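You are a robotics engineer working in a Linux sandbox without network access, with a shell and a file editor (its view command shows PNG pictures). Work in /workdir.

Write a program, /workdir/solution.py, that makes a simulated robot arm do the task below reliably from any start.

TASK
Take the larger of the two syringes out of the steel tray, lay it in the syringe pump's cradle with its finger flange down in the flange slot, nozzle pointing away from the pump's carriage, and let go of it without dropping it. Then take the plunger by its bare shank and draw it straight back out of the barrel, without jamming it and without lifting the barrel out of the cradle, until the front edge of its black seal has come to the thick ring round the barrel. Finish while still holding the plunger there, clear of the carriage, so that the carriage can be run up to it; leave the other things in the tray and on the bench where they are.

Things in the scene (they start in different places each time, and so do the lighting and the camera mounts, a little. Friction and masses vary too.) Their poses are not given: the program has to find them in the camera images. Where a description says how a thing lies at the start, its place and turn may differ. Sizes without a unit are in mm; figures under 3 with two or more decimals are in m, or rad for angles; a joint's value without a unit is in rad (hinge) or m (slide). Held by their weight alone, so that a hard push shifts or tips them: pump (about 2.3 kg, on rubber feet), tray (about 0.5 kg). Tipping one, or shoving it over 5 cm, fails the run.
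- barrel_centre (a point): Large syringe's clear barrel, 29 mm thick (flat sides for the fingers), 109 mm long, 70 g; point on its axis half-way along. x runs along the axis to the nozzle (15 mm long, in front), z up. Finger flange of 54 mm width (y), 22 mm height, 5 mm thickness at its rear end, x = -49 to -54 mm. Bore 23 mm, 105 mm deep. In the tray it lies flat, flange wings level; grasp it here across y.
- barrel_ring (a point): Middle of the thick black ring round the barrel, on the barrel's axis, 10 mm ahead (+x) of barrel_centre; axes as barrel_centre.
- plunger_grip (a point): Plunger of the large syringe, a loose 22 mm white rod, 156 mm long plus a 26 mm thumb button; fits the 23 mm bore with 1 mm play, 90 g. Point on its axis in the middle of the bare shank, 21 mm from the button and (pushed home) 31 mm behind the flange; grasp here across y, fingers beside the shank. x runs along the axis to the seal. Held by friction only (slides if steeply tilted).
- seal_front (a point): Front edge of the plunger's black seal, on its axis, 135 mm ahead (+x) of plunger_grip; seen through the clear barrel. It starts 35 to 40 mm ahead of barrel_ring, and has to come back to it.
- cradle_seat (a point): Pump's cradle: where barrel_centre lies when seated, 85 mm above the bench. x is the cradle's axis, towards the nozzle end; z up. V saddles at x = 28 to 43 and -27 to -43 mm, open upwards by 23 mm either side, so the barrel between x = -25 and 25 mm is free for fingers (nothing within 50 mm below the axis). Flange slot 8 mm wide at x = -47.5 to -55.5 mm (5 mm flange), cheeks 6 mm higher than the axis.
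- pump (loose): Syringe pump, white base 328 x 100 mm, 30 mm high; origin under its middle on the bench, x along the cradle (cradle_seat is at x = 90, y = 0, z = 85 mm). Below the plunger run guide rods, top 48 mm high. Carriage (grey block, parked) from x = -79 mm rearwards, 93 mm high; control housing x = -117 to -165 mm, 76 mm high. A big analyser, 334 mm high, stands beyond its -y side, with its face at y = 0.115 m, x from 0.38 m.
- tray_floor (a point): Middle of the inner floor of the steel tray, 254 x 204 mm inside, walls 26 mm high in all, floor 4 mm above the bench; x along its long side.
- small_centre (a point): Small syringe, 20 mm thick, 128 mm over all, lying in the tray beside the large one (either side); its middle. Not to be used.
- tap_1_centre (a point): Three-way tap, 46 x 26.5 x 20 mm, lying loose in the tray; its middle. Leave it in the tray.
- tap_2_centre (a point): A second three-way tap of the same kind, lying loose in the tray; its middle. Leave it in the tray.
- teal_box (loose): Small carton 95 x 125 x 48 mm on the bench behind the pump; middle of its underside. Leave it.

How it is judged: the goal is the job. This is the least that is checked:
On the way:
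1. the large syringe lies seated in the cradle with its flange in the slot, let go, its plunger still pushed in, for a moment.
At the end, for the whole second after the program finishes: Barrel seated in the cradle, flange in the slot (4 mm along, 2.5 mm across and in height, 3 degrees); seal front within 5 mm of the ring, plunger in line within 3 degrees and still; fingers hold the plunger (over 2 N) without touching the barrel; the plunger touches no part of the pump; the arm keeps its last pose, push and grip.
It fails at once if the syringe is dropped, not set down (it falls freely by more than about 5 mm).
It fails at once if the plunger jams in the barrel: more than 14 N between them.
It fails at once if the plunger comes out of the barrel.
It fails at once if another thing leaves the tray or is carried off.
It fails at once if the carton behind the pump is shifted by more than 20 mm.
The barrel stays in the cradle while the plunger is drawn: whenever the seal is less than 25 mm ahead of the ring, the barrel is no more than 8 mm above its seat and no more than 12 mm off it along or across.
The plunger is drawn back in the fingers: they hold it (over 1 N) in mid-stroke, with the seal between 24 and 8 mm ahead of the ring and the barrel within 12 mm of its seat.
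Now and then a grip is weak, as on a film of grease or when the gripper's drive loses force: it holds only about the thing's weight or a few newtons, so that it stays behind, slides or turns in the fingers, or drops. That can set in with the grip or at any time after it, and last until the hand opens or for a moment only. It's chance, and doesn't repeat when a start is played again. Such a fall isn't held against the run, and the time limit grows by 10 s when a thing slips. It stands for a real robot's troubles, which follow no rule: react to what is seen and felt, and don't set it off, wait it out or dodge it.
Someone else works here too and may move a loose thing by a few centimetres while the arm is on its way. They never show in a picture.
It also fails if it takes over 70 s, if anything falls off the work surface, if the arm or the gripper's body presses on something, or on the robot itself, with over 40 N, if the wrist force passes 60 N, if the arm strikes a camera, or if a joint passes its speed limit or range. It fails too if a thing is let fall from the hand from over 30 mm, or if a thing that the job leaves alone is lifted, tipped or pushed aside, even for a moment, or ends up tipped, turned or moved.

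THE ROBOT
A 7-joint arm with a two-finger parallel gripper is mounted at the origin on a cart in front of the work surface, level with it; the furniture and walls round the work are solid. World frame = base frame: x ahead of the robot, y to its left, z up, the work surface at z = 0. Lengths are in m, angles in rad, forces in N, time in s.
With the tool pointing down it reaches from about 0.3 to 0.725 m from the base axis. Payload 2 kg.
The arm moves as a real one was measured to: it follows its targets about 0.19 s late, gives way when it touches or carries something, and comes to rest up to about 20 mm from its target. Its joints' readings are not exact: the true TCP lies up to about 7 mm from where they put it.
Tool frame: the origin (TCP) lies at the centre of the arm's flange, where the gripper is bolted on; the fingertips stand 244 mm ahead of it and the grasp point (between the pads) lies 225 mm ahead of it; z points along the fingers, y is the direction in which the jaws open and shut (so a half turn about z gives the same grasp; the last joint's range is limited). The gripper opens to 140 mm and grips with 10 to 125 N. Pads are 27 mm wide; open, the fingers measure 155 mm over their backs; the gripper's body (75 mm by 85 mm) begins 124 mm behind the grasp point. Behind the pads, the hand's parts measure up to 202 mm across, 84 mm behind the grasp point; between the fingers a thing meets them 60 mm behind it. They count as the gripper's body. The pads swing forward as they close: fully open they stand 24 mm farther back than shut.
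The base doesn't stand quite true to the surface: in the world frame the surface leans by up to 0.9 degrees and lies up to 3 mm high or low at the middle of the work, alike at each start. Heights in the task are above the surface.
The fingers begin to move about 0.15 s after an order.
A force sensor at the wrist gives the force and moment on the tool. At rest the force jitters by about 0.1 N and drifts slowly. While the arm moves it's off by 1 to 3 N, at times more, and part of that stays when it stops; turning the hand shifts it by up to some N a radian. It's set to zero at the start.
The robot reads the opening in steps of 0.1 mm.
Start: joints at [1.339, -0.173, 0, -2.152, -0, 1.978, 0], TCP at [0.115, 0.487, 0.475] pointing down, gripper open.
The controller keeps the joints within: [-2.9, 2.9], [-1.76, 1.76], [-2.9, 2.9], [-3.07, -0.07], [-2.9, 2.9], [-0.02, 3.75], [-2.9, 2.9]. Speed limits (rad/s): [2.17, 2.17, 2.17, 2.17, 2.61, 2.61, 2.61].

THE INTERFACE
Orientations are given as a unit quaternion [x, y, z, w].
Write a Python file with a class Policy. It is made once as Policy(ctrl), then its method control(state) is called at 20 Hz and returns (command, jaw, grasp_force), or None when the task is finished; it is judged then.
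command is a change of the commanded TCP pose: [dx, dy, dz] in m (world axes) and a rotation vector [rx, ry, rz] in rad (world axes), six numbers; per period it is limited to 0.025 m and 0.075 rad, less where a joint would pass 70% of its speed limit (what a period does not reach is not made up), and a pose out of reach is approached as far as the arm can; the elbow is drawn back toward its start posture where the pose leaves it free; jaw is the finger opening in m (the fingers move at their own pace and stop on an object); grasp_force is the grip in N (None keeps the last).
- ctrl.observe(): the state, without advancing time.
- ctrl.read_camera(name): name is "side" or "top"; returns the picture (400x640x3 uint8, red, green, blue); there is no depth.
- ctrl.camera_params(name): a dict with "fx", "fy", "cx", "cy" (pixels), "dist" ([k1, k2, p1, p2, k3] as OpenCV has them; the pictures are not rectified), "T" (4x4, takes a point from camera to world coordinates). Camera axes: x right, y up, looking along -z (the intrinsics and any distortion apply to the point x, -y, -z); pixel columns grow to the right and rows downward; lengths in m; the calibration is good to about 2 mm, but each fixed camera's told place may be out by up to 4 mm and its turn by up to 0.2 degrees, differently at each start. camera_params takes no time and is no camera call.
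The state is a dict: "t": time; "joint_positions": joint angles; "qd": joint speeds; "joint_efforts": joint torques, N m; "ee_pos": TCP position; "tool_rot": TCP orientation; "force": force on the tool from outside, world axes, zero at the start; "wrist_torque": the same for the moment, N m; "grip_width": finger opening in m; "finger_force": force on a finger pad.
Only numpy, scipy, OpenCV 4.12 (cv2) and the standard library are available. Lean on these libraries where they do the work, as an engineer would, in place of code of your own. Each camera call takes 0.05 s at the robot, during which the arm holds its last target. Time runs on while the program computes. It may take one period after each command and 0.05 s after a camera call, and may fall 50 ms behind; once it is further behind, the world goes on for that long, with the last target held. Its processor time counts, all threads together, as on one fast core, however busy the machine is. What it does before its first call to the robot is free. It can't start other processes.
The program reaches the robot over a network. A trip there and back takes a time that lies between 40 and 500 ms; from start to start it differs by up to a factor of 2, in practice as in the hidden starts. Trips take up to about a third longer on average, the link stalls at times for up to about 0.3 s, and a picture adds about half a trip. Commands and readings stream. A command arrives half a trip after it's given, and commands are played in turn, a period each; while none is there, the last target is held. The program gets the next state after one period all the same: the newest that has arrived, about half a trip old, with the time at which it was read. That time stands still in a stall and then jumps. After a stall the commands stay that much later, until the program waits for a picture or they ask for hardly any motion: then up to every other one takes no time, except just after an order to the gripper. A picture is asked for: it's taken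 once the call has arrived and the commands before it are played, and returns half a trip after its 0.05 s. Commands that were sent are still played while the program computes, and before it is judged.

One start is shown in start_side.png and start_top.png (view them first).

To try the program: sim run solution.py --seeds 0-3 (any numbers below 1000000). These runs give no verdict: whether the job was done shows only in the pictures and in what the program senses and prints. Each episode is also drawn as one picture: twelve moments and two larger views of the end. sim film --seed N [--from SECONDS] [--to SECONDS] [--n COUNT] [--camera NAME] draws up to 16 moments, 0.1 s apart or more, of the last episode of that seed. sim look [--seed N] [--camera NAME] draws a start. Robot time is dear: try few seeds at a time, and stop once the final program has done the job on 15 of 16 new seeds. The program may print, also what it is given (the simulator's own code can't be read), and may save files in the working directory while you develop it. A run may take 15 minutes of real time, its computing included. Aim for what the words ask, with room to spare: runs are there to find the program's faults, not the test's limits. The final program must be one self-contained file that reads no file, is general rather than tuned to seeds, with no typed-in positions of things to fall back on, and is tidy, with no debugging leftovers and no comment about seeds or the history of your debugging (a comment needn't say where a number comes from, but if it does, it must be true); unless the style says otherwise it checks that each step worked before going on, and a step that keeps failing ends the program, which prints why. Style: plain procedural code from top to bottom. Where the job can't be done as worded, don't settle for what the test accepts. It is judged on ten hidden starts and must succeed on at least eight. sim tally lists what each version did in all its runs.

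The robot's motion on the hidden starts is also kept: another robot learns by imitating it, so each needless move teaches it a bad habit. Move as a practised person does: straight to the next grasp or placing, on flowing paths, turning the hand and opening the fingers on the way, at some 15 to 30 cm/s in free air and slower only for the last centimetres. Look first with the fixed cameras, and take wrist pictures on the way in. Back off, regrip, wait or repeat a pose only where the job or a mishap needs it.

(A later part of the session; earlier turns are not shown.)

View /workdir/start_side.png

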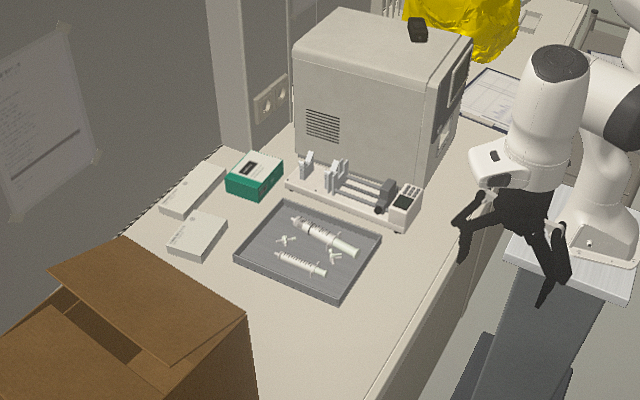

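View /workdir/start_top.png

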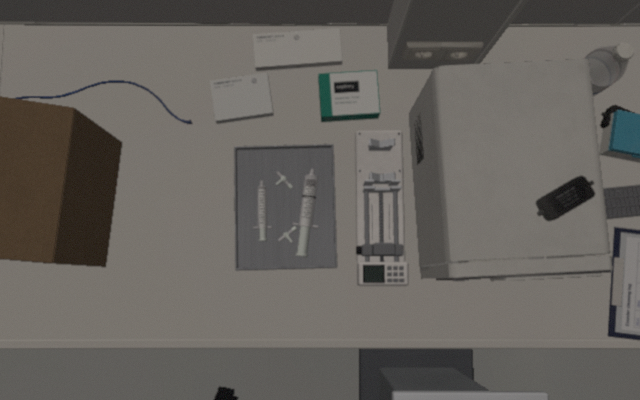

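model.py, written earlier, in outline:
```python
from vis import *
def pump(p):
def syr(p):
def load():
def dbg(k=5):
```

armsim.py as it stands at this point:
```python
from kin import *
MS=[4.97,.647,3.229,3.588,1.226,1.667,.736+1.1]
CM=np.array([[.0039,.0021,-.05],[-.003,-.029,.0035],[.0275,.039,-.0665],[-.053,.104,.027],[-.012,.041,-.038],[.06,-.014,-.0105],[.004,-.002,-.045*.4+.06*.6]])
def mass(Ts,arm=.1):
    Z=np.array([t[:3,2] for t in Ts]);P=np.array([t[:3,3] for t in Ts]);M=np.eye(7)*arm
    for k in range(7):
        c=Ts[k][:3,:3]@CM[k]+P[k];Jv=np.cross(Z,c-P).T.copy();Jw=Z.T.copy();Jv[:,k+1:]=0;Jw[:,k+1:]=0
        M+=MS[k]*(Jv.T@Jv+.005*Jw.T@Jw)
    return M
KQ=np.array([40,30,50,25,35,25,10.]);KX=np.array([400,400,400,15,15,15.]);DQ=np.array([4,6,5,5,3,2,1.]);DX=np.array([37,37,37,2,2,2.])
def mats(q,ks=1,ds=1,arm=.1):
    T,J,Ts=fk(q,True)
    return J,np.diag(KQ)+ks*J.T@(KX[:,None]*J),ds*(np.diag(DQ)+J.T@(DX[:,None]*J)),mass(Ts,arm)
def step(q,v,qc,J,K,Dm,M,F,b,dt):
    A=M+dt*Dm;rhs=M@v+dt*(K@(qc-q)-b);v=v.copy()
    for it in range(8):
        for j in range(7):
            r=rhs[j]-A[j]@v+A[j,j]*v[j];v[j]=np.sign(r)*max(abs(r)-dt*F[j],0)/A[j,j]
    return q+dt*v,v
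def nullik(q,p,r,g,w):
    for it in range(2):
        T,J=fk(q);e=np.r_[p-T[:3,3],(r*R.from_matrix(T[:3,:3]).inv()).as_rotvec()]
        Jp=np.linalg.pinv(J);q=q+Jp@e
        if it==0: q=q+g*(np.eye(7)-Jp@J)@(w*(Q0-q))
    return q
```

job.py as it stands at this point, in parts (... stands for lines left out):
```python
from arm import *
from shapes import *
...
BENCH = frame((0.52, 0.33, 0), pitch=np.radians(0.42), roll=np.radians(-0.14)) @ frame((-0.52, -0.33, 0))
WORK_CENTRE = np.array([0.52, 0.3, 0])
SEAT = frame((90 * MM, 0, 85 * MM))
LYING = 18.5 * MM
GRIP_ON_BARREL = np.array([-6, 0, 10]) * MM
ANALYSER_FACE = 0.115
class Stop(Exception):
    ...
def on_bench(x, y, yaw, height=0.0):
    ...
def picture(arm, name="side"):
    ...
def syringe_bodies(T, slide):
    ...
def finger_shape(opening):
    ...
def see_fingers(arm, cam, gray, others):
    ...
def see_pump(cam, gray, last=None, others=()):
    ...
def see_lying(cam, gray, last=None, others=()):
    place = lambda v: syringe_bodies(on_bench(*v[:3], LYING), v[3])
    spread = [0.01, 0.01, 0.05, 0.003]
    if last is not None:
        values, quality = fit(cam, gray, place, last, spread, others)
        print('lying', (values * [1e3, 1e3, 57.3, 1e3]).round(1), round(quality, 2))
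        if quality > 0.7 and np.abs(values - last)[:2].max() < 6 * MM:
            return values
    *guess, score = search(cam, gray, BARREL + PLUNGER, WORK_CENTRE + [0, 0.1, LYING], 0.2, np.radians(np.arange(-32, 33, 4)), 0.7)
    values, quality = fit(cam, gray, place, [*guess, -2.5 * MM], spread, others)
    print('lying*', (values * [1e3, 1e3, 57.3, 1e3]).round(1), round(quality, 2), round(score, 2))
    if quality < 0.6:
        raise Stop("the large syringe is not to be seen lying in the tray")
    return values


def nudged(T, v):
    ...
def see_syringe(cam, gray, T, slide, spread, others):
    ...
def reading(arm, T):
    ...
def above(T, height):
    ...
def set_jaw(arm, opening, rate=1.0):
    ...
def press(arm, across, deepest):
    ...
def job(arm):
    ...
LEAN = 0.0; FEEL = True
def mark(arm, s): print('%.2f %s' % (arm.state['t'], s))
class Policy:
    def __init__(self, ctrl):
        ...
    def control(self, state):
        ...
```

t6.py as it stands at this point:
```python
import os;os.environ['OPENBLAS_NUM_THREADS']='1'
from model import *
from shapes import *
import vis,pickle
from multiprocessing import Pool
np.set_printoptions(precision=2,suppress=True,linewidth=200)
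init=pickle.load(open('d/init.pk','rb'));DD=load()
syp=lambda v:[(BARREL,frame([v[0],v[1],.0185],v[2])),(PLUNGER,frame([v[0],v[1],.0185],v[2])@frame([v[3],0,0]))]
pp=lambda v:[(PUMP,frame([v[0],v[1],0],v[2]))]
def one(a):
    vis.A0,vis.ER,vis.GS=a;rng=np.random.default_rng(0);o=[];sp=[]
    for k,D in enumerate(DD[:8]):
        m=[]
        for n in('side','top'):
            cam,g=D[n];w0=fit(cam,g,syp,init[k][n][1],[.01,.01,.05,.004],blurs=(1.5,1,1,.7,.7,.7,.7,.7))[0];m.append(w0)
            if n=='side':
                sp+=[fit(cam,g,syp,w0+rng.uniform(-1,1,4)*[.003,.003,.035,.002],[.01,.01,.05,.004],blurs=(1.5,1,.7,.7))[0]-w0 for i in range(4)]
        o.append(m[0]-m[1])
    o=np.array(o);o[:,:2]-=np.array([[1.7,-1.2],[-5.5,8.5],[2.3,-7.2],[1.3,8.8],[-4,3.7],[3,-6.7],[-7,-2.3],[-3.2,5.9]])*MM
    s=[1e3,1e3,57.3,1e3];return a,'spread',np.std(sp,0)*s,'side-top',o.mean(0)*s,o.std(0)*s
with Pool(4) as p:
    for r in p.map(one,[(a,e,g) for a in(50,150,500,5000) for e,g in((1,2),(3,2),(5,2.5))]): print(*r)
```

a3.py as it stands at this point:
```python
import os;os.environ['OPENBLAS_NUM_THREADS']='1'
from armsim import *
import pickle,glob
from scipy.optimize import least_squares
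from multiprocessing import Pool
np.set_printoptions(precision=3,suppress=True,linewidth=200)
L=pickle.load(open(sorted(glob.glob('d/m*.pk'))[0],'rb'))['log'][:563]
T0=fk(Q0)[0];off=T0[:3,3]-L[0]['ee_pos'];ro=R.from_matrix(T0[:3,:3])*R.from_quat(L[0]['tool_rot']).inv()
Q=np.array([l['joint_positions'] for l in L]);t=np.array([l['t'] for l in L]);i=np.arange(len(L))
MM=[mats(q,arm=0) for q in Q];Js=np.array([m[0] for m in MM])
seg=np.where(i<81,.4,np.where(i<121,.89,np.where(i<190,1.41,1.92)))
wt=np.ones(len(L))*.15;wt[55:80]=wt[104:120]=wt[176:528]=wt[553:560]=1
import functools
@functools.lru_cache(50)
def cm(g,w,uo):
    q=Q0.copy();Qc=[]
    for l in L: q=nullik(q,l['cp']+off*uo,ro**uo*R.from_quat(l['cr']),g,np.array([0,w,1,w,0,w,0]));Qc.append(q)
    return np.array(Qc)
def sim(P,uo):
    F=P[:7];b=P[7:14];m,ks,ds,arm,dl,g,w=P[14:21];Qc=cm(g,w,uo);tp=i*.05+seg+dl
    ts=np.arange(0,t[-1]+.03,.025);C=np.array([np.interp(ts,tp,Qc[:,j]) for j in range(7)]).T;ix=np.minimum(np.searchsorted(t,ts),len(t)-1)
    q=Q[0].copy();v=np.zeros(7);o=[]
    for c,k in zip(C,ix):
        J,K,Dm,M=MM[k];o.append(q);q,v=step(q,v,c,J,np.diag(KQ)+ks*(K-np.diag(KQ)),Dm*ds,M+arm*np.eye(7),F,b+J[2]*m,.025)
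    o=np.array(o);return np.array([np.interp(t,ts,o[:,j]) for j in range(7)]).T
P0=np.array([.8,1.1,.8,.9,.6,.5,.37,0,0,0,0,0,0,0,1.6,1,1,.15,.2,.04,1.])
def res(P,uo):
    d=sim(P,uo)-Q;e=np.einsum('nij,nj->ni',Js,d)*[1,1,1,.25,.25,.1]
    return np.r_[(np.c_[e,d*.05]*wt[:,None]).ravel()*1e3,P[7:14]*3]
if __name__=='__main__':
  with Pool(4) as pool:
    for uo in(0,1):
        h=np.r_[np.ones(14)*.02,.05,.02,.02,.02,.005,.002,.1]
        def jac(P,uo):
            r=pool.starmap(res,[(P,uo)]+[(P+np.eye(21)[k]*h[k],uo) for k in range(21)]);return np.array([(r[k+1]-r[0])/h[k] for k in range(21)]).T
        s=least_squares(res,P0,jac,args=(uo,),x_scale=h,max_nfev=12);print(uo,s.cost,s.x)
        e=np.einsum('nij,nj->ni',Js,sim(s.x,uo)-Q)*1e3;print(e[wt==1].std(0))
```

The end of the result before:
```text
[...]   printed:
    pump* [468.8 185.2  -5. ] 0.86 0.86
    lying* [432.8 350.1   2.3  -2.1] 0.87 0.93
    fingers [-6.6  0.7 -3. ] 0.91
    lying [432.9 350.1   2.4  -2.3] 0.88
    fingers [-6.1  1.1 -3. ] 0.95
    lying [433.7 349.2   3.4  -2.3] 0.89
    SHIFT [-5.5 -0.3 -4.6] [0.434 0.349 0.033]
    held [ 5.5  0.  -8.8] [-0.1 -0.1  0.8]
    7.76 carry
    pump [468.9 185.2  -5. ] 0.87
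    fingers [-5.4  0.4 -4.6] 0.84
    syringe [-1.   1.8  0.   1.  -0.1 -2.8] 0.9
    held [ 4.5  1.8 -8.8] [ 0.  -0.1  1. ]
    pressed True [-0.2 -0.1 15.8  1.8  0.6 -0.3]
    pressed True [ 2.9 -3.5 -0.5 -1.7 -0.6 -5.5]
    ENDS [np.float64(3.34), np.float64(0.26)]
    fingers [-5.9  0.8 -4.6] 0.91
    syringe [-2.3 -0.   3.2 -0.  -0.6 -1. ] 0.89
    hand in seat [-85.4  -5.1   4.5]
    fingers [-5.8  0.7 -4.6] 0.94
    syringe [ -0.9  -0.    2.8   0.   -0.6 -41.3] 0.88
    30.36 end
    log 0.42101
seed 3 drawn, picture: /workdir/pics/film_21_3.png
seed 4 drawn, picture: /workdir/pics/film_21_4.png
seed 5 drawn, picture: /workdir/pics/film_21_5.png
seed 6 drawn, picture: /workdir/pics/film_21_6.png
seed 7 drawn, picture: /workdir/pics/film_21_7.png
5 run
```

```bash
cd /workdir; cat > t10.py <<'E'
from job import *
from model import dbg,stack
import pickle,glob,vis
np.set_printoptions(precision=2,suppress=True,linewidth=200)
I=[]
for key in('0.40314','0.42101'):
    D=pickle.load(open('d/r_%s.pk'%key,'rb'));cam=make_camera(D['par']['side']);p=D['pics'][-2];g=p['im'].mean(2,dtype=np.float32)
    pump=see_pump(cam,D['pics'][3]['im'].mean(2,dtype=np.float32));seat=on_bench(*pump)@SEAT
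    a=make_arm(None);take_state(a,p['st']);a.shift=np.array([-3,-2,-4.5])*MM;o=[(PUMP,on_bench(*pump))]
    f=see_fingers(a,cam,g,syringe_bodies(seat,-.002)+o)
    see_syringe(cam,g,seat,-.002,[1e-5]*6,f+o);I.append(dbg(7))
    see_syringe(cam,g,seat,-.002,[.003,1e-5,.003,.002,.02,.003],f+o);I.append(dbg(7))
cv2.imwrite('pics/T.png',stack(I))
E
python3 t10.py
```

View /workdir/pics/T.png

View /workdir/pics/film_21_6.png

```text
pump* [472.9 274.4   2.4] 0.88 0.75
fingers [-2.6 -3.9 -4.5] 0.91
syringe [ 0. -0.  0.  0.  0. -2.] 0.65
syringe [ 0.9  0.   3.6  0.  -0.5 -1.5] 0.87
pump* [468.8 185.2  -5. ] 0.83 0.83
fingers [-6.   0.9 -4.5] 0.92
syringe [-0. -0.  0.  0.  0. -2.] 0.72
syringe [-2.2 -0.   3.2 -0.  -0.6 -1. ] 0.89
```

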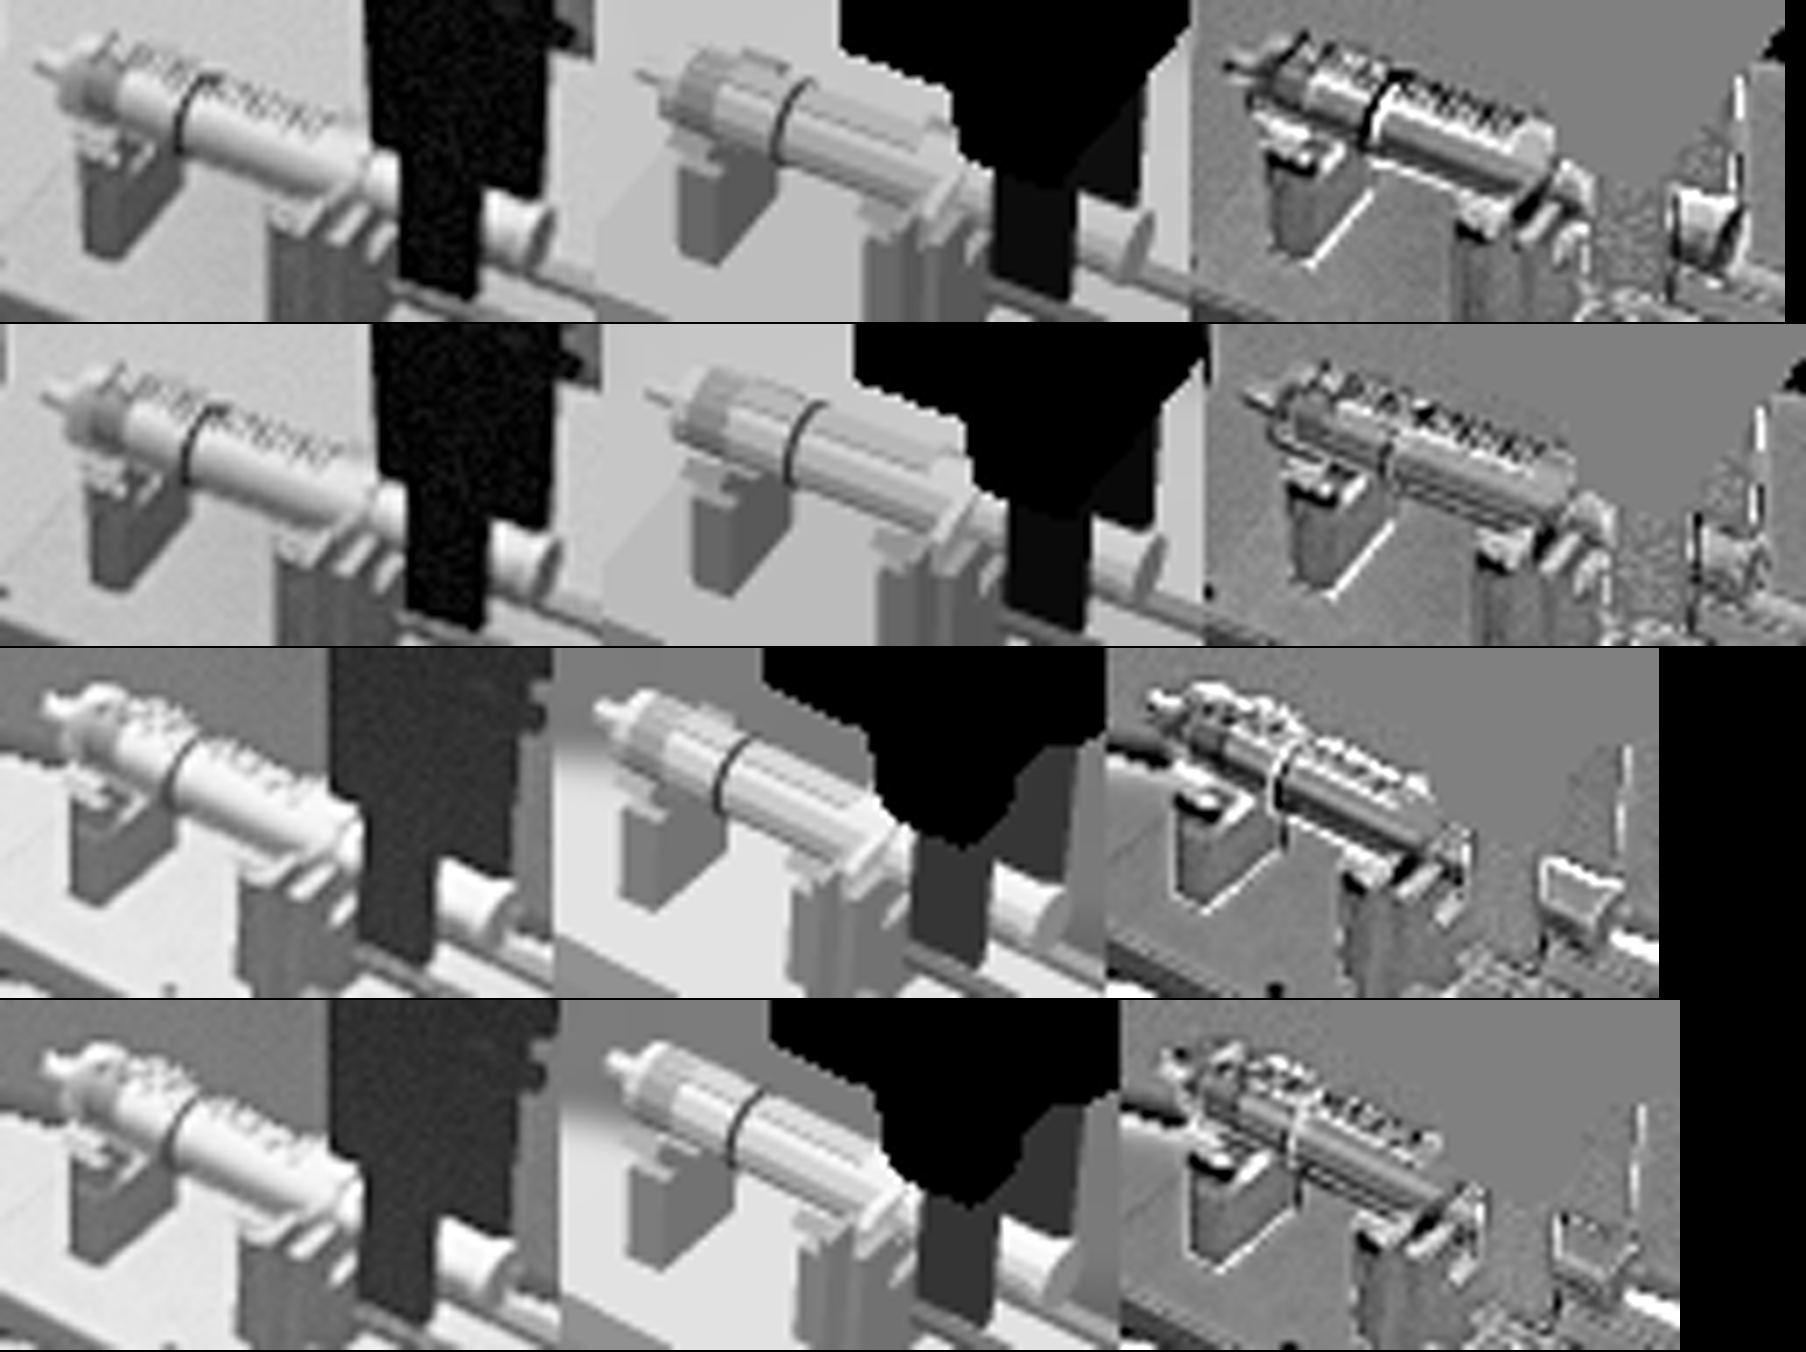

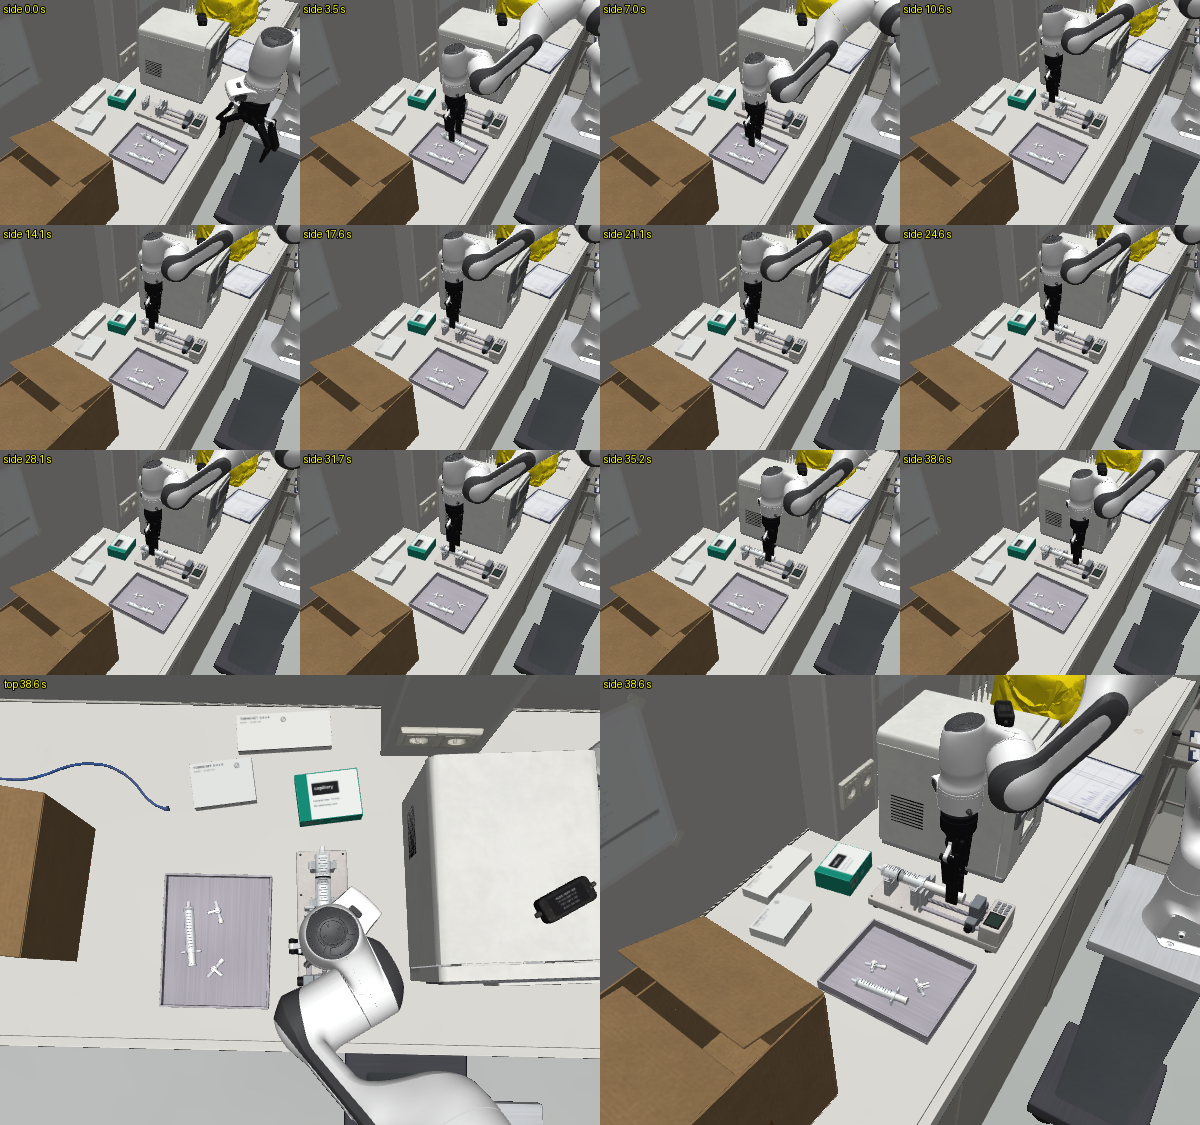

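```bash
cd /workdir; cat > t11.py <<'E'
from job import *
from model import dbg,stack
import pickle,glob,vis,job
job.print=lambda *a:0
np.set_printoptions(precision=2,suppress=True,linewidth=200)
I=[]
for f in sorted(glob.glob('d/r_*.pk')):
    D=pickle.load(open(f,'rb'));cam=make_camera(D['par']['side']);g=D['pics'][0]['im'].mean(2,dtype=np.float32)
    pump=see_pump(cam,g);T=on_bench(*pump)@SEAT;Si=np.linalg.inv(SEAT)
    if pump[1]<.15: continue
    C=PUMP[10:];rest=PUMP[:10]
    v,q=fit(cam,g,lambda v:[(C,T@frame([v[0],v[1],0])@Si)],[0,0],[.005,.005],[(rest,T@Si)]);I.append(dbg(9))
    w,q2=fit(cam,g,lambda v:[(PUMP,T@frame([v[0],v[1],0],*v[2:])@Si)],[0]*5,[.005,.005,.02,.02,.02])
    print(f,pump,v*1e3,'%.2f'%q,w*[1e3,1e3,57.3,57.3,57.3],'%.2f'%q2)
cv2.imwrite('pics/T.png',stack(I[1:4]))
E
python3 t11.py
```

View /workdir/pics/T.png

```text
d/r_0.39442.pk [ 0.48  0.19 -0.07] [ 0.43 -0.35] 0.77 [ 0.24 -0.18  0.27 -0.33  0.13] 0.87
d/r_0.40314.pk [0.47 0.27 0.04] [0.68 0.27] 0.86 [ 0.25 -0.28  0.4  -0.52  0.25] 0.91
d/r_0.40468.pk [ 0.48  0.25 -0.12] [ 0.66 -1.51] 0.90 [ 0.09  0.22  0.01  0.04 -0.4 ] 0.90
d/r_0.42011.pk [ 0.46  0.19 -0.  ] [ 1.04 -0.19] 0.84 [ 0.53 -0.26  0.61 -0.72 -0.06] 0.91
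d/r_0.42101.pk [ 0.47  0.19 -0.09] [ 0.62 -0.5 ] 0.82 [ 0.31 -0.11  0.16 -0.21  0.06] 0.86
```

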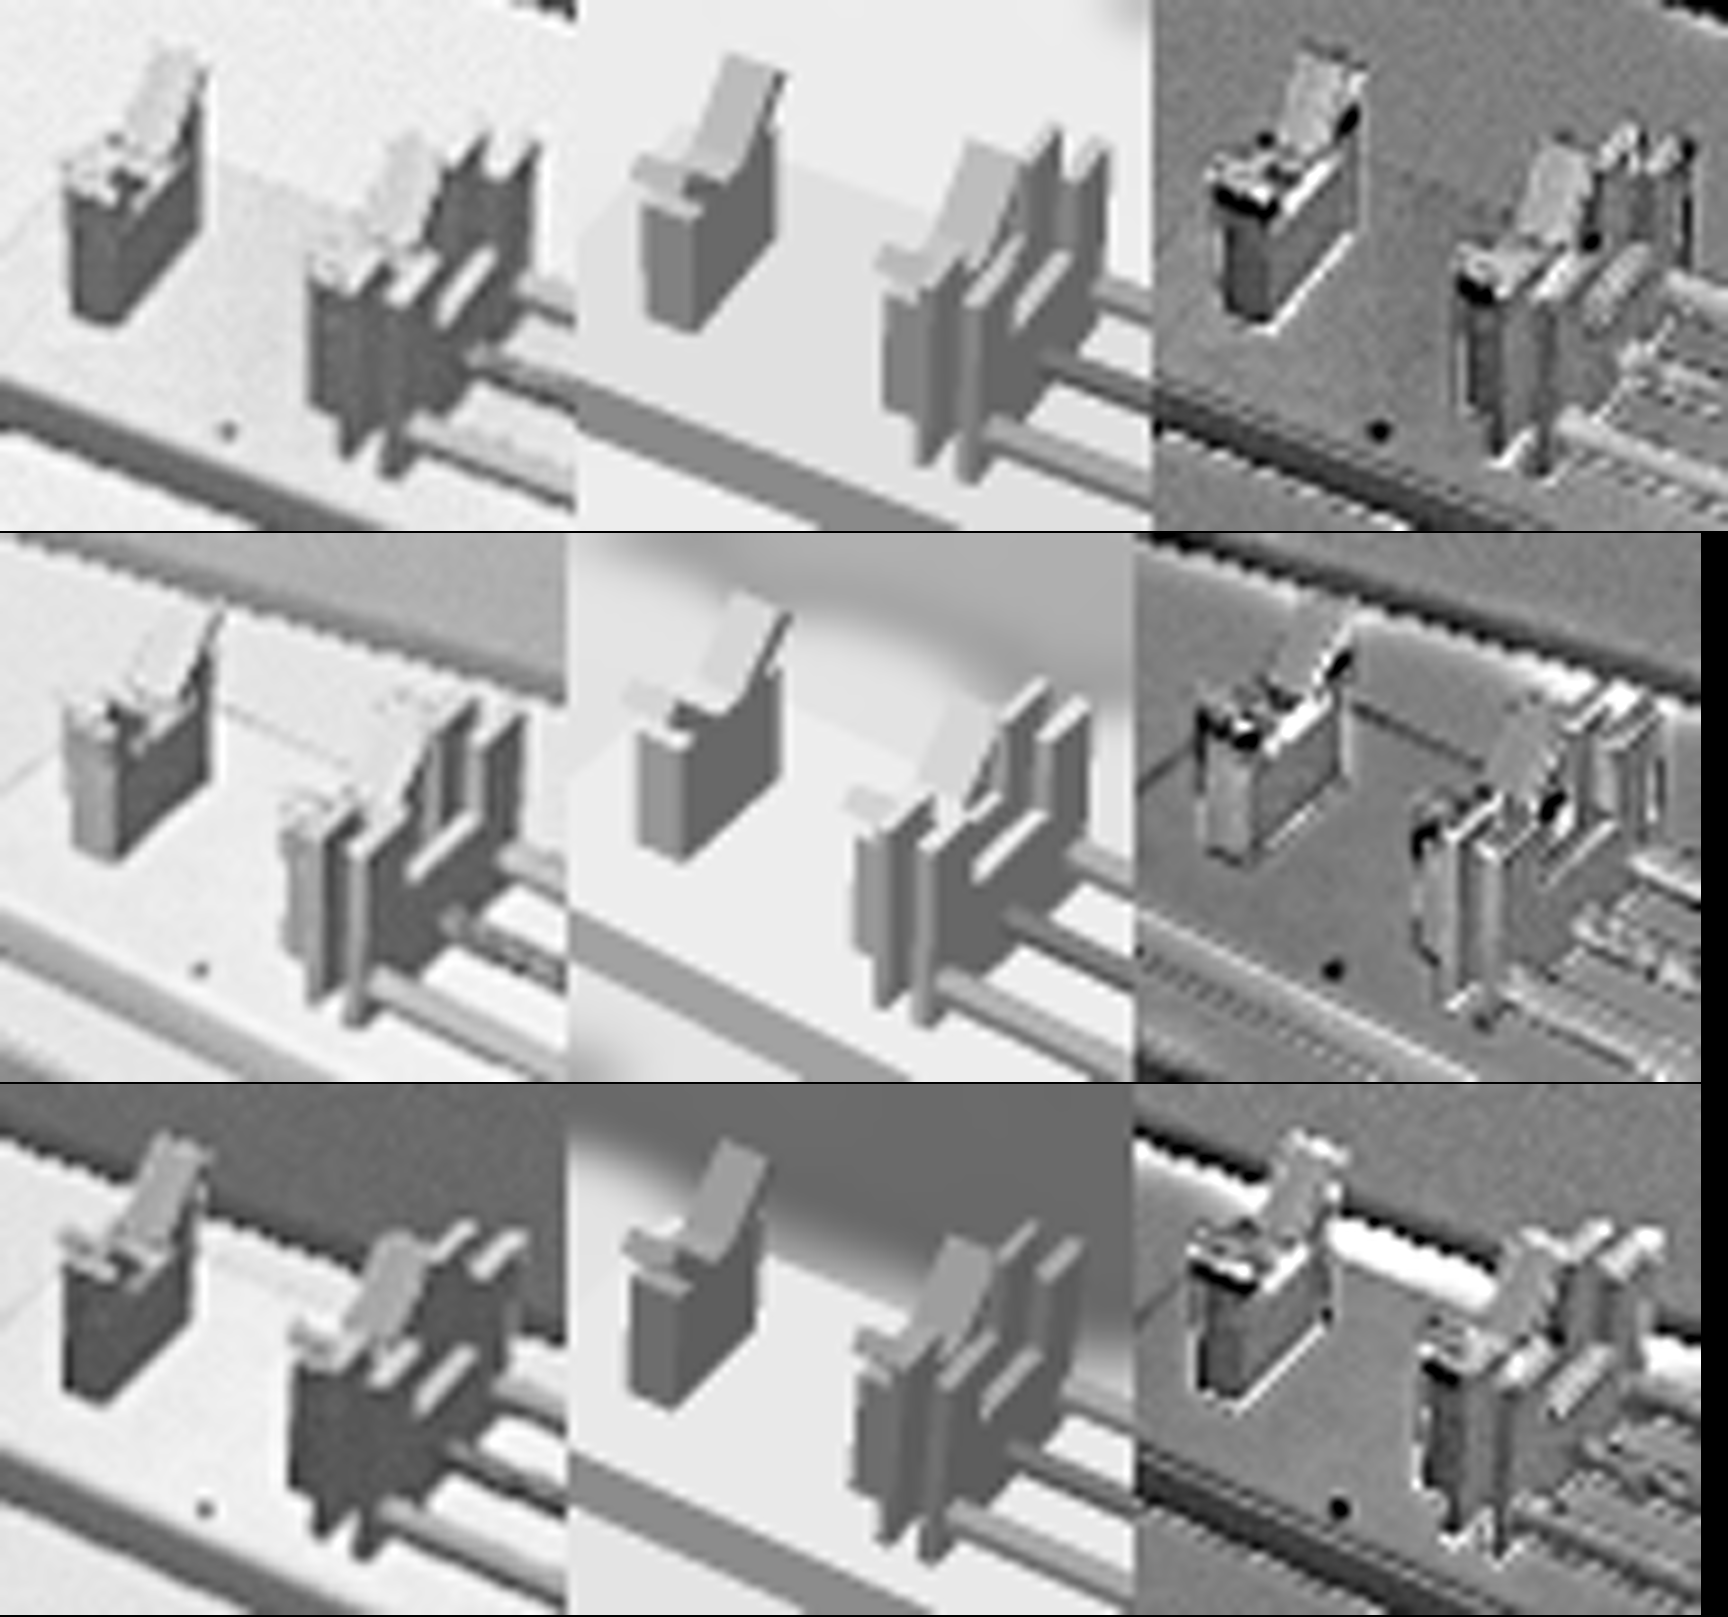

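```bash
cd /workdir; cat > t12.py <<'E'
from job import *
from model import dbg,stack
import pickle,glob,vis,job
job.print=lambda *a:0
I=[];k=14
def circ(x,r): a=np.linspace(0,2*np.pi,40);return np.c_[a*0+x,r*np.cos(a),r*np.sin(a)]*MM
def draw(cam,im,T,sl,c):
    u=project(cam,apply(T,[-.02,0,0]))[0].astype(int)-[50,28];o=cv2.resize(im[u[1]:u[1]+56,u[0]:u[0]+100,::-1],None,fx=k*.65,fy=k*.65,interpolation=cv2.INTER_CUBIC)
    for P in[circ(10,14.5),circ(54.5,14.5),circ(69.5,3.5),circ(-111+sl,13),np.array([(-54,27,11),(-54,-27,11),(-54,-27,-11),(-54,27,-11),(-54,27,11),(-49,27,11),(-49,-27,11)])*MM]:
        cv2.polylines(o,[(((project(cam,apply(T,P))-u+.5)*k*.65-.5)*8).astype(np.int32)],False,(0,0,255),1,cv2.LINE_AA,3)
    return o
for key in('0.40314','0.42101','0.42011'):
    D=pickle.load(open('d/r_%s.pk'%key,'rb'));cam=make_camera(D['par']['side']);p=D['pics'][-2]
    pump=see_pump(cam,D['pics'][3]['im'].mean(2,dtype=np.float32));seat=on_bench(*pump)@SEAT
    l=see_lying(cam,D['pics'][0]['im'].mean(2,dtype=np.float32))
    I.append(np.hstack([draw(cam,D['pics'][0]['im'],on_bench(*l[:3],LYING),l[3]*1e3,0),draw(cam,p['im'],seat,-2,0)]))
cv2.imwrite('pics/T.png',np.vstack(I))
E
python3 t12.py
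```

View /workdir/pics/T.png

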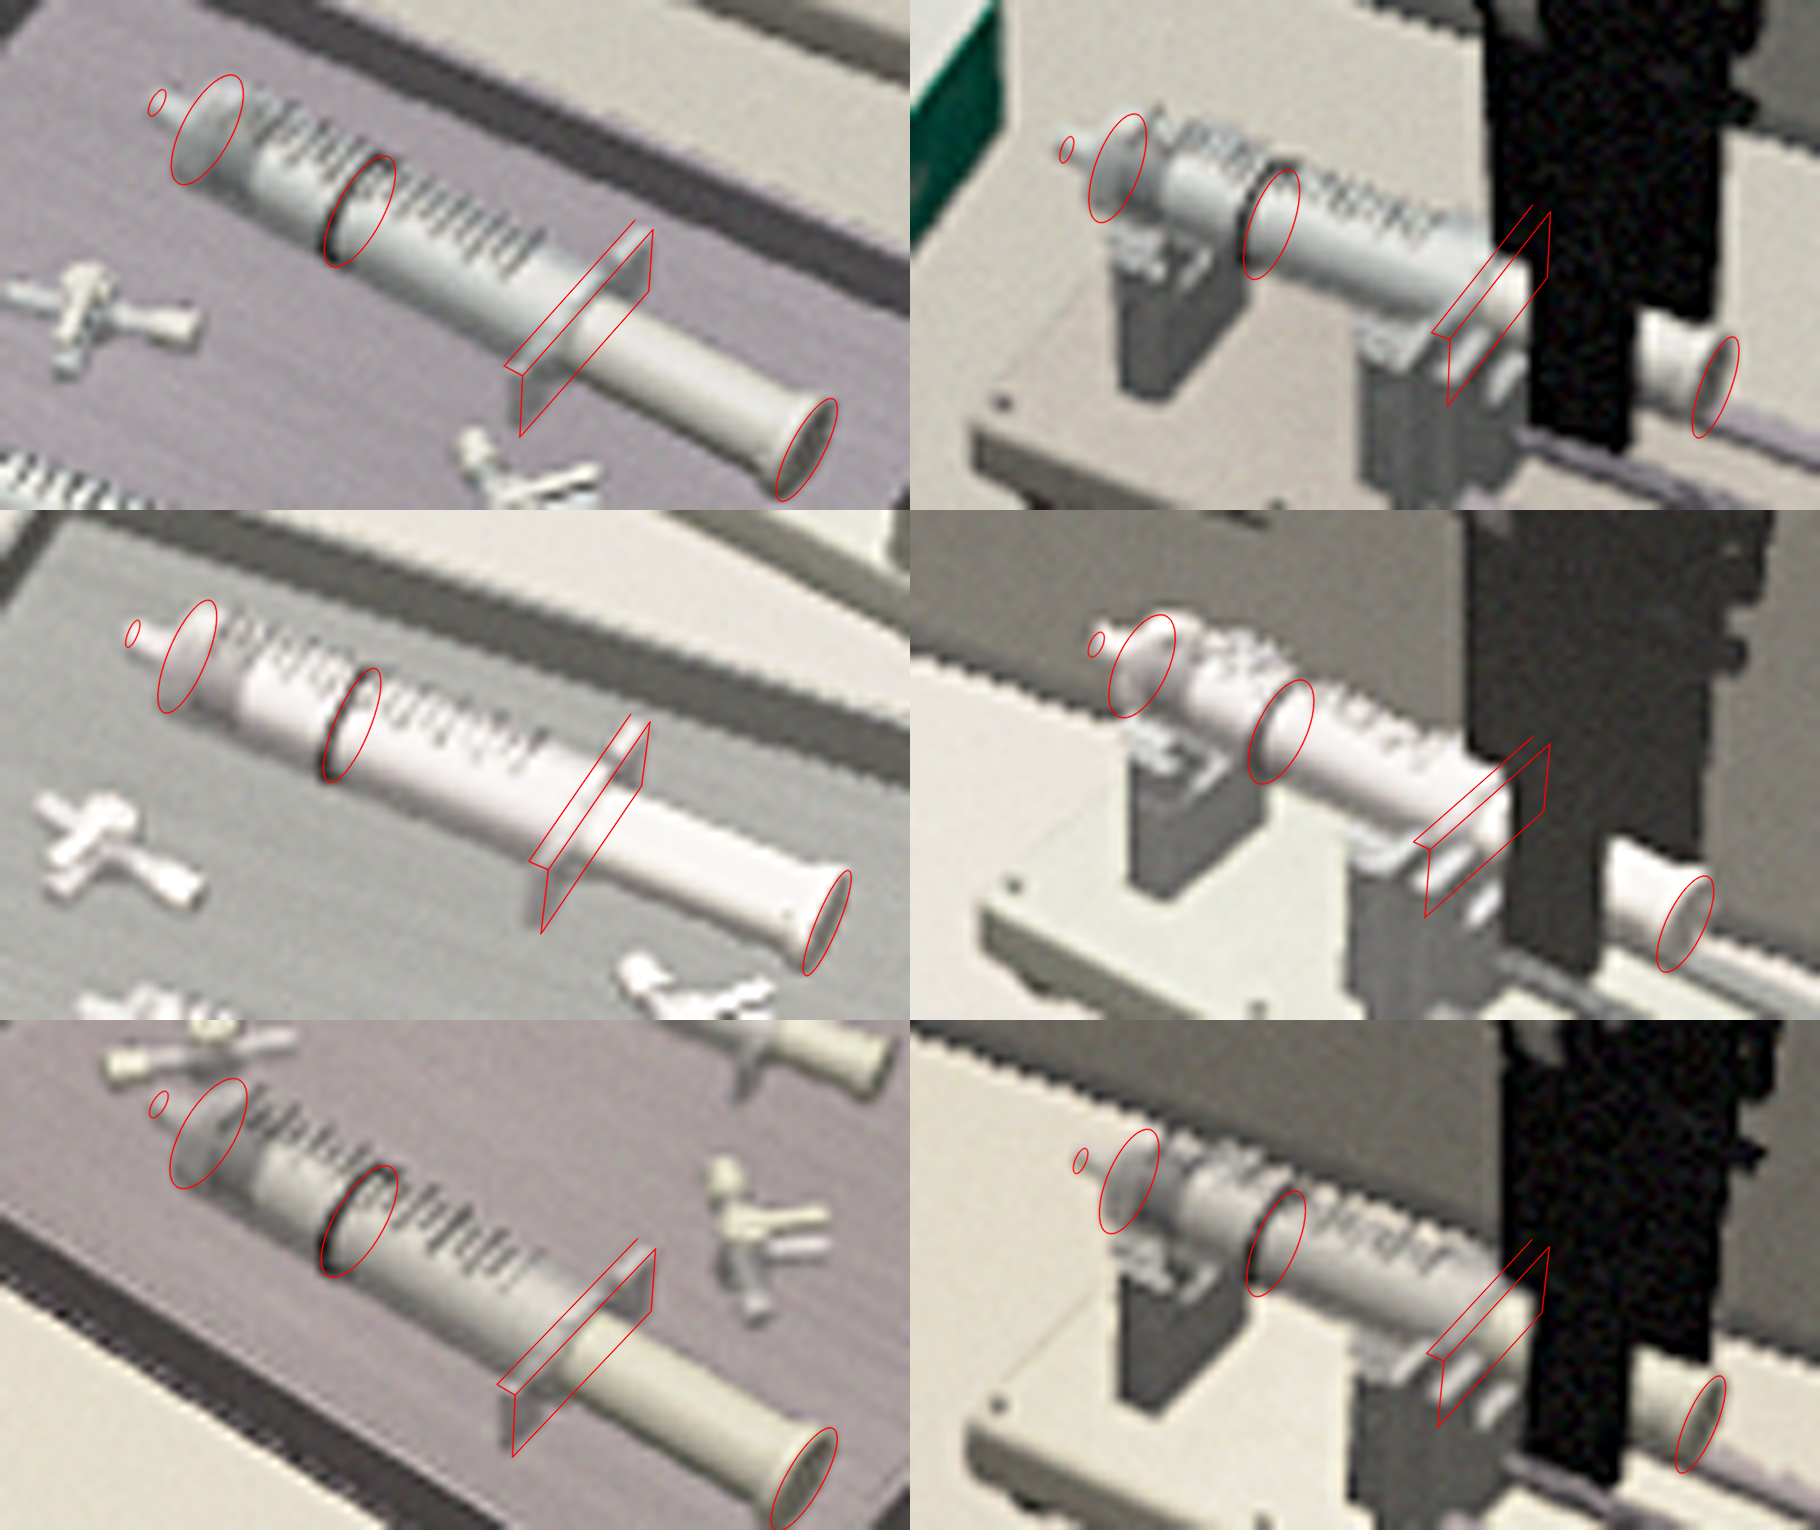

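```bash
cd /workdir; sed -i 's/if quality < 0.6:/if quality < 0.3:/' job.py; time python3 ev.py
```

```text
l1-l0 x y | heldy | chain x y | direct x y z | seat z pitch sl | drawn z pitch sl | q q
([0.0001, 0.003, 9, 9], 500, (13.3, 10.5, 12.5, 0.88, 0.8), [-0.04, 0.06, 0.4]) 
   [ 0.2  0.1  0.1  3.0 -4.7  2.3 -3.4 -0.6  2.7 -0.4  0.8  2.3  0.2 -0.7 83.6 83.5] 
   [ 0.2  0.1  1.0  0.8  1.9  0.7  1.5  0.2  1.6  0.4  0.5  1.9  0.6  0.5  7.7  5.7]
([0.0001, 0.003, 9, 9], 500, (13.3, 10.5, 12.5, 0.88, 0.8), [-0.04, 0, 0.55]) 
   [ 0.2 -0.5  0.5  3.0 -4.2  2.1 -2.6 -0.6  1.6 -0.1  0.3  1.1  0.3 -0.8 82.6 85.0] 
   [ 0.1  1.0  0.8  0.7  1.8  0.9  1.7  0.2  2.5  0.9  0.8  2.6  0.9  0.7  7.4  3.4]
([0.0001, 0.003, 9, 9], 500, (14.2, 11, 13, 0.88, 0.8), [-0.04, 0.06, 0.4]) 
   [ 0.3  0.0  0.4  2.7 -4.4  2.0 -3.1 -0.6  2.8 -0.7  0.8  2.5  0.1 -1.2 84.1 82.7] 
   [ 0.2  0.1  0.8  0.9  1.7  0.8  1.7  0.2  1.9  0.6  0.5  2.1  0.6  0.4  4.9  4.6]
([0.0001, 0.003, 9, 9], 500, (14.2, 11, 13, 0.88, 0.8), [-0.04, 0, 0.55]) 
   [ 0.3 -0.2  0.7  2.8 -4.1  1.7 -2.3 -0.6  1.9 -0.5  0.6  1.2  0.2 -1.1 83.3 83.2] 
   [ 0.2  0.2  1.0  0.7  2.0  0.9  2.0  0.2  2.6  1.0  0.7  2.8  0.9  0.6  7.5  3.1]
([0.0001, 0.003, 0.03, 0.03], 500, (13.3, 10.5, 12.5, 0.88, 0.8), [-0.04, 0.06, 0.4]) 
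   [ 0.1  0.2 -0.0  3.0 -4.9  2.4 -3.8 -0.6  2.8 -0.6  0.9  2.3 -0.2 -0.4 86.9 86.4] 
   [ 0.2  0.2  0.2  0.8  1.1  0.6  1.0  0.2  0.6  0.1  0.5  0.8  0.3  0.6  6.0  3.9]
([0.0001, 0.003, 0.03, 0.03], 500, (13.3, 10.5, 12.5, 0.88, 0.8), [-0.04, 0, 0.55]) 
   [ 0.2  0.1 -0.0  3.0 -4.9  2.3 -3.9 -0.6  2.8 -0.6  0.8  2.3 -0.2 -0.3 87.2 86.9] 
   [ 0.2  0.1  0.2  0.9  1.2  0.5  1.0  0.2  0.7  0.2  0.4  0.9  0.4  0.7  5.7  3.9]
([0.0001, 0.003, 0.03, 0.03], 500, (14.2, 11, 13, 0.88, 0.8), [-0.04, 0.06, 0.4]) 
   [ 0.2  0.0  0.2  2.6 -4.6  2.0 -3.6 -0.6  3.2 -1.0  1.1  2.6 -0.4 -0.8 87.3 85.6] 
   [ 0.2  0.1  0.3  0.9  1.1  0.6  1.1  0.2  0.7  0.3  0.4  1.0  0.3  0.6  3.1  3.2]
([0.0001, 0.003, 0.03, 0.03], 500, (14.2, 11, 13, 0.88, 0.8), [-0.04, 0, 0.55]) 
   [ 0.2  0.0  0.1  2.6 -4.7  1.9 -3.7 -0.6  3.2 -1.0  1.2  2.5 -0.4 -0.7 87.7 86.0] 
   [ 0.1  0.1  0.4  0.8  1.1  0.6  1.2  0.2  0.8  0.2  0.2  1.2  0.4  0.6  3.4  3.0]
([0.0001, 0.003, 0.003, 0.003], 500, (13.3, 10.5, 12.5, 0.88, 0.8), [-0.04, 0.06, 0.4]) 
   [ 0.1  0.0 -0.2  2.9 -5.1  2.5 -4.3 -0.6  2.9 -0.6  0.8  2.3 -0.3 -0.4 87.8 86.7] 
   [ 0.2  0.4  0.4  0.8  1.1  0.5  1.1  0.2  0.4  0.2  0.4  0.7  0.3  0.7  6.3  3.9]
([0.0001, 0.003, 0.003, 0.003], 500, (13.3, 10.5, 12.5, 0.88, 0.8), [-0.04, 0, 0.55]) 
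   [ 0.1 -0.1 -0.2  2.9 -5.1  2.4 -4.3 -0.6  2.9 -0.6  0.8  2.3 -0.2 -0.4 87.7 86.8] 
   [ 0.2  0.3  0.3  0.8  1.1  0.5  1.1  0.2  0.5  0.2  0.4  0.7  0.3  0.7  6.2  3.9]
([0.0001, 0.003, 0.003, 0.003], 500, (14.2, 11, 13, 0.88, 0.8), [-0.04, 0.06, 0.4]) 
   [ 0.1 -0.0 -0.2  2.7 -5.0  2.1 -4.4 -0.6  3.3 -1.1  1.2  2.7 -0.4 -0.7 87.3 85.6] 
   [ 0.2  0.2  0.2  0.9  1.0  0.5  1.2  0.2  0.8  0.3  0.4  0.7  0.2  0.7  3.3  3.8]
([0.0001, 0.003, 0.003, 0.003], 500, (14.2, 11, 13, 0.88, 0.8), [-0.04, 0, 0.55]) 
   [ 0.1 -0.1 -0.2  2.7 -5.1  2.2 -4.5 -0.6  3.4 -1.1  1.2  2.7 -0.5 -0.7 87.5 86.2] 
   [ 0.2  0.2  0.2  0.9  1.0  0.5  1.2  0.2  0.7  0.3  0.3  0.7  0.2  0.7  3.6  3.2]

real	0m11.422s
user	0m41.123s
sys	0m0.424s
```

```bash
cd /workdir; cat > a4.py <<'E'
import os;os.environ['OPENBLAS_NUM_THREADS']='1'
from armsim import *
import pickle,glob,functools
from scipy.optimize import least_squares
from multiprocessing import Pool
np.set_printoptions(precision=3,suppress=True,linewidth=200)
RUN=[pickle.load(open(f,'rb')) for f in sorted(glob.glob('d/r_*.pk'))];SEG=[]
for r,D in enumerate(RUN):
    L=D['log'];P=[p['i'] for p in D['pics']];t=np.array([l['t'] for l in L]);jaw=np.array([l['jaw'] for l in L])
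    rel=[i for i in range(1,len(L)) if jaw[i]>.035>jaw[i-1]][0]+6;cl=[i for i in range(P[1],len(L)) if jaw[i]<.042][0]
    for a,b in((0,P[1]),(P[1],cl),(P[2],P[3]),(rel,P[-2])):
        a1=a+1 if a!=rel else a;d=np.diff(t[a1:b])
        if d.max()>.13:
            k=np.argmax(d>.13)
            if k<25: continue
            b=a1+k-4
        Q=np.array([l['joint_positions'] for l in L[a1:b]]);SEG.append(dict(r=r,a=a,b=b,t=t[a1:b]-t[a1],Q=Q,load=L[a+3]['load'],MM=[mats(q,arm=0) for q in Q]))
print(len(SEG))
@functools.lru_cache(100)
def cm(r,g,w):
    q=Q0.copy();Qc=[]
    for l in RUN[r]['log']: q=nullik(q,l['cmd'][:3,3],R.from_matrix(l['cmd'][:3,:3]),g,np.array([0,w,1,w,0,w,0]));Qc.append(q)
    return np.array(Qc)
def sim(P,S):
    F=P[:7];b=P[7:14];m,kl,kr,dq,dl,dr,arm,ms,g,w,kq=P[14:];C=cm(S['r'],g,w)[S['a']:S['b']];q=S['Q'][0].copy();v=np.zeros(7);o=[q]
    for i,c in enumerate(C):
        J,_,_,M=S['MM'][min(i+4,len(S['Q'])-1)];K=np.diag(KQ*kq)+J.T@(np.repeat([400*kl,15*kr],3)[:,None]*J);Dm=np.diag(DQ*dq)+J.T@(np.repeat([37*dl,2*dr],3)[:,None]*J)
        for u in(0,1): q,v=step(q,v,c,J,K,Dm,M*ms+arm*np.eye(7),F,b+J[2]*(m+S['load']),.025);o.append(q)
    return np.array(o)
def seg(P,S,dl=None):
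    o=sim(P,S);ts=np.arange(len(o))*.025;Js=np.array([m[0] for m in S['MM']])
    def e(d):
        x=np.einsum('nij,nj->ni',Js,np.array([np.interp(S['t']-d,ts,o[:,j]) for j in range(7)]).T-S['Q']);x[:,:3]+=np.cross(x[:,3:],[0,0,-.225])
        sp=np.linalg.norm(np.gradient(S['Q'],axis=0),axis=1)*20
        return (x*[1,1,1,.1,.1,.1]/(1+sp*5)[:,None])*1e3
    from scipy.optimize import minimize_scalar
    d=minimize_scalar(lambda d:(e(d)**2).sum(),bounds=(0,.5),method='bounded',options=dict(xatol=1e-5)).x;return e(d),d
def res(P): return np.r_[np.concatenate([seg(P,S)[0].ravel() for S in SEG]),P[7:14]*3]
P0=np.array([.75,1.16,.64,.8,.82,.6,.35,.25,-.02,.23,-.13,.53,-.05,-.05,3.07,.88,.88,1.26,1.26,1.26,.06,1,.028,2.3,1])
h=np.r_[np.ones(14)*.02,.05,.02,.02,.03,.03,.03,.01,.03,.002,.1,.02];N=len(h)
with Pool(4) as pool:
    def jac(P):
        r=pool.map(res,[P]+[P+np.eye(N)[k]*h[k] for k in range(N)]);return np.array([(r[k+1]-r[0])/h[k] for k in range(N)]).T
    lo=np.full(N,-9.);lo[17:22]=0
    s=least_squares(res,P0,jac,x_scale=h,max_nfev=12,loss='soft_l1',f_scale=.5,bounds=(lo,99));print(s.cost,s.x[:7],s.x[7:14],s.x[14:])
for S in SEG: e0,_=seg(P0,S);e,d=seg(s.x,S);print(S['r'],S['a'],S['b'],'%.2f'%d,np.sqrt((e0**2).mean(0))[:3],np.sqrt((e**2).mean(0))[:3])
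E
time python3 a4.py
```

```text
19
109.05060273864021 [0.785 1.294 0.833 0.876 0.941 0.712 0.431] [ 0.157 -0.283  0.428 -0.046  0.059  0.115  0.006] [3.588 1.148 1.192 1.473 1.165 1.245 0.028 1.08  0.04  1.745 1.159]
0 0 74 0.19 [0.712 0.476 0.469] [0.548 0.207 0.325]
0 74 122 0.17 [0.987 0.285 0.474] [0.135 0.26  0.253]
0 134 157 0.16 [0.207 0.443 0.555] [0.081 0.084 0.15 ]
0 445 503 0.27 [1.289 1.067 1.4  ] [0.302 0.123 0.947]
1 76 124 0.25 [0.966 0.431 0.579] [0.119 0.208 0.193]
1 137 178 0.24 [0.335 0.605 0.845] [0.197 0.228 0.378]
2 0 73 0.26 [0.486 0.346 0.329] [0.121 0.152 0.117]
2 129 160 0.24 [0.264 0.402 0.538] [0.13  0.278 0.185]
3 0 68 0.18 [0.451 0.454 0.313] [0.125 0.138 0.102]
3 68 115 0.18 [0.999 0.284 0.436] [0.174 0.283 0.287]
3 127 199 0.18 [0.57  1.016 0.891] [0.092 0.108 0.327]
3 438 495 0.23 [1.336 1.012 1.125] [0.137 0.086 0.299]
4 74 122 0.17 [1.011 0.649 0.721] [0.084 0.063 0.228]
4 135 201 0.17 [0.35  1.174 0.924] [0.25  0.207 0.207]
4 443 500 0.23 [1.272 1.22  1.157] [0.095 0.197 0.394]
5 0 67 0.25 [0.63  0.753 0.485] [0.583 0.471 0.219]
5 77 125 0.24 [1.017 0.801 0.663] [0.08  0.072 0.212]
5 139 212 0.22 [0.452 1.233 0.605] [0.241 0.295 0.517]
5 463 521 0.29 [0.705 1.347 1.133] [0.555 0.388 0.704]

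real	1m21.702s
user	3m36.969s
sys	0m0.268s
```

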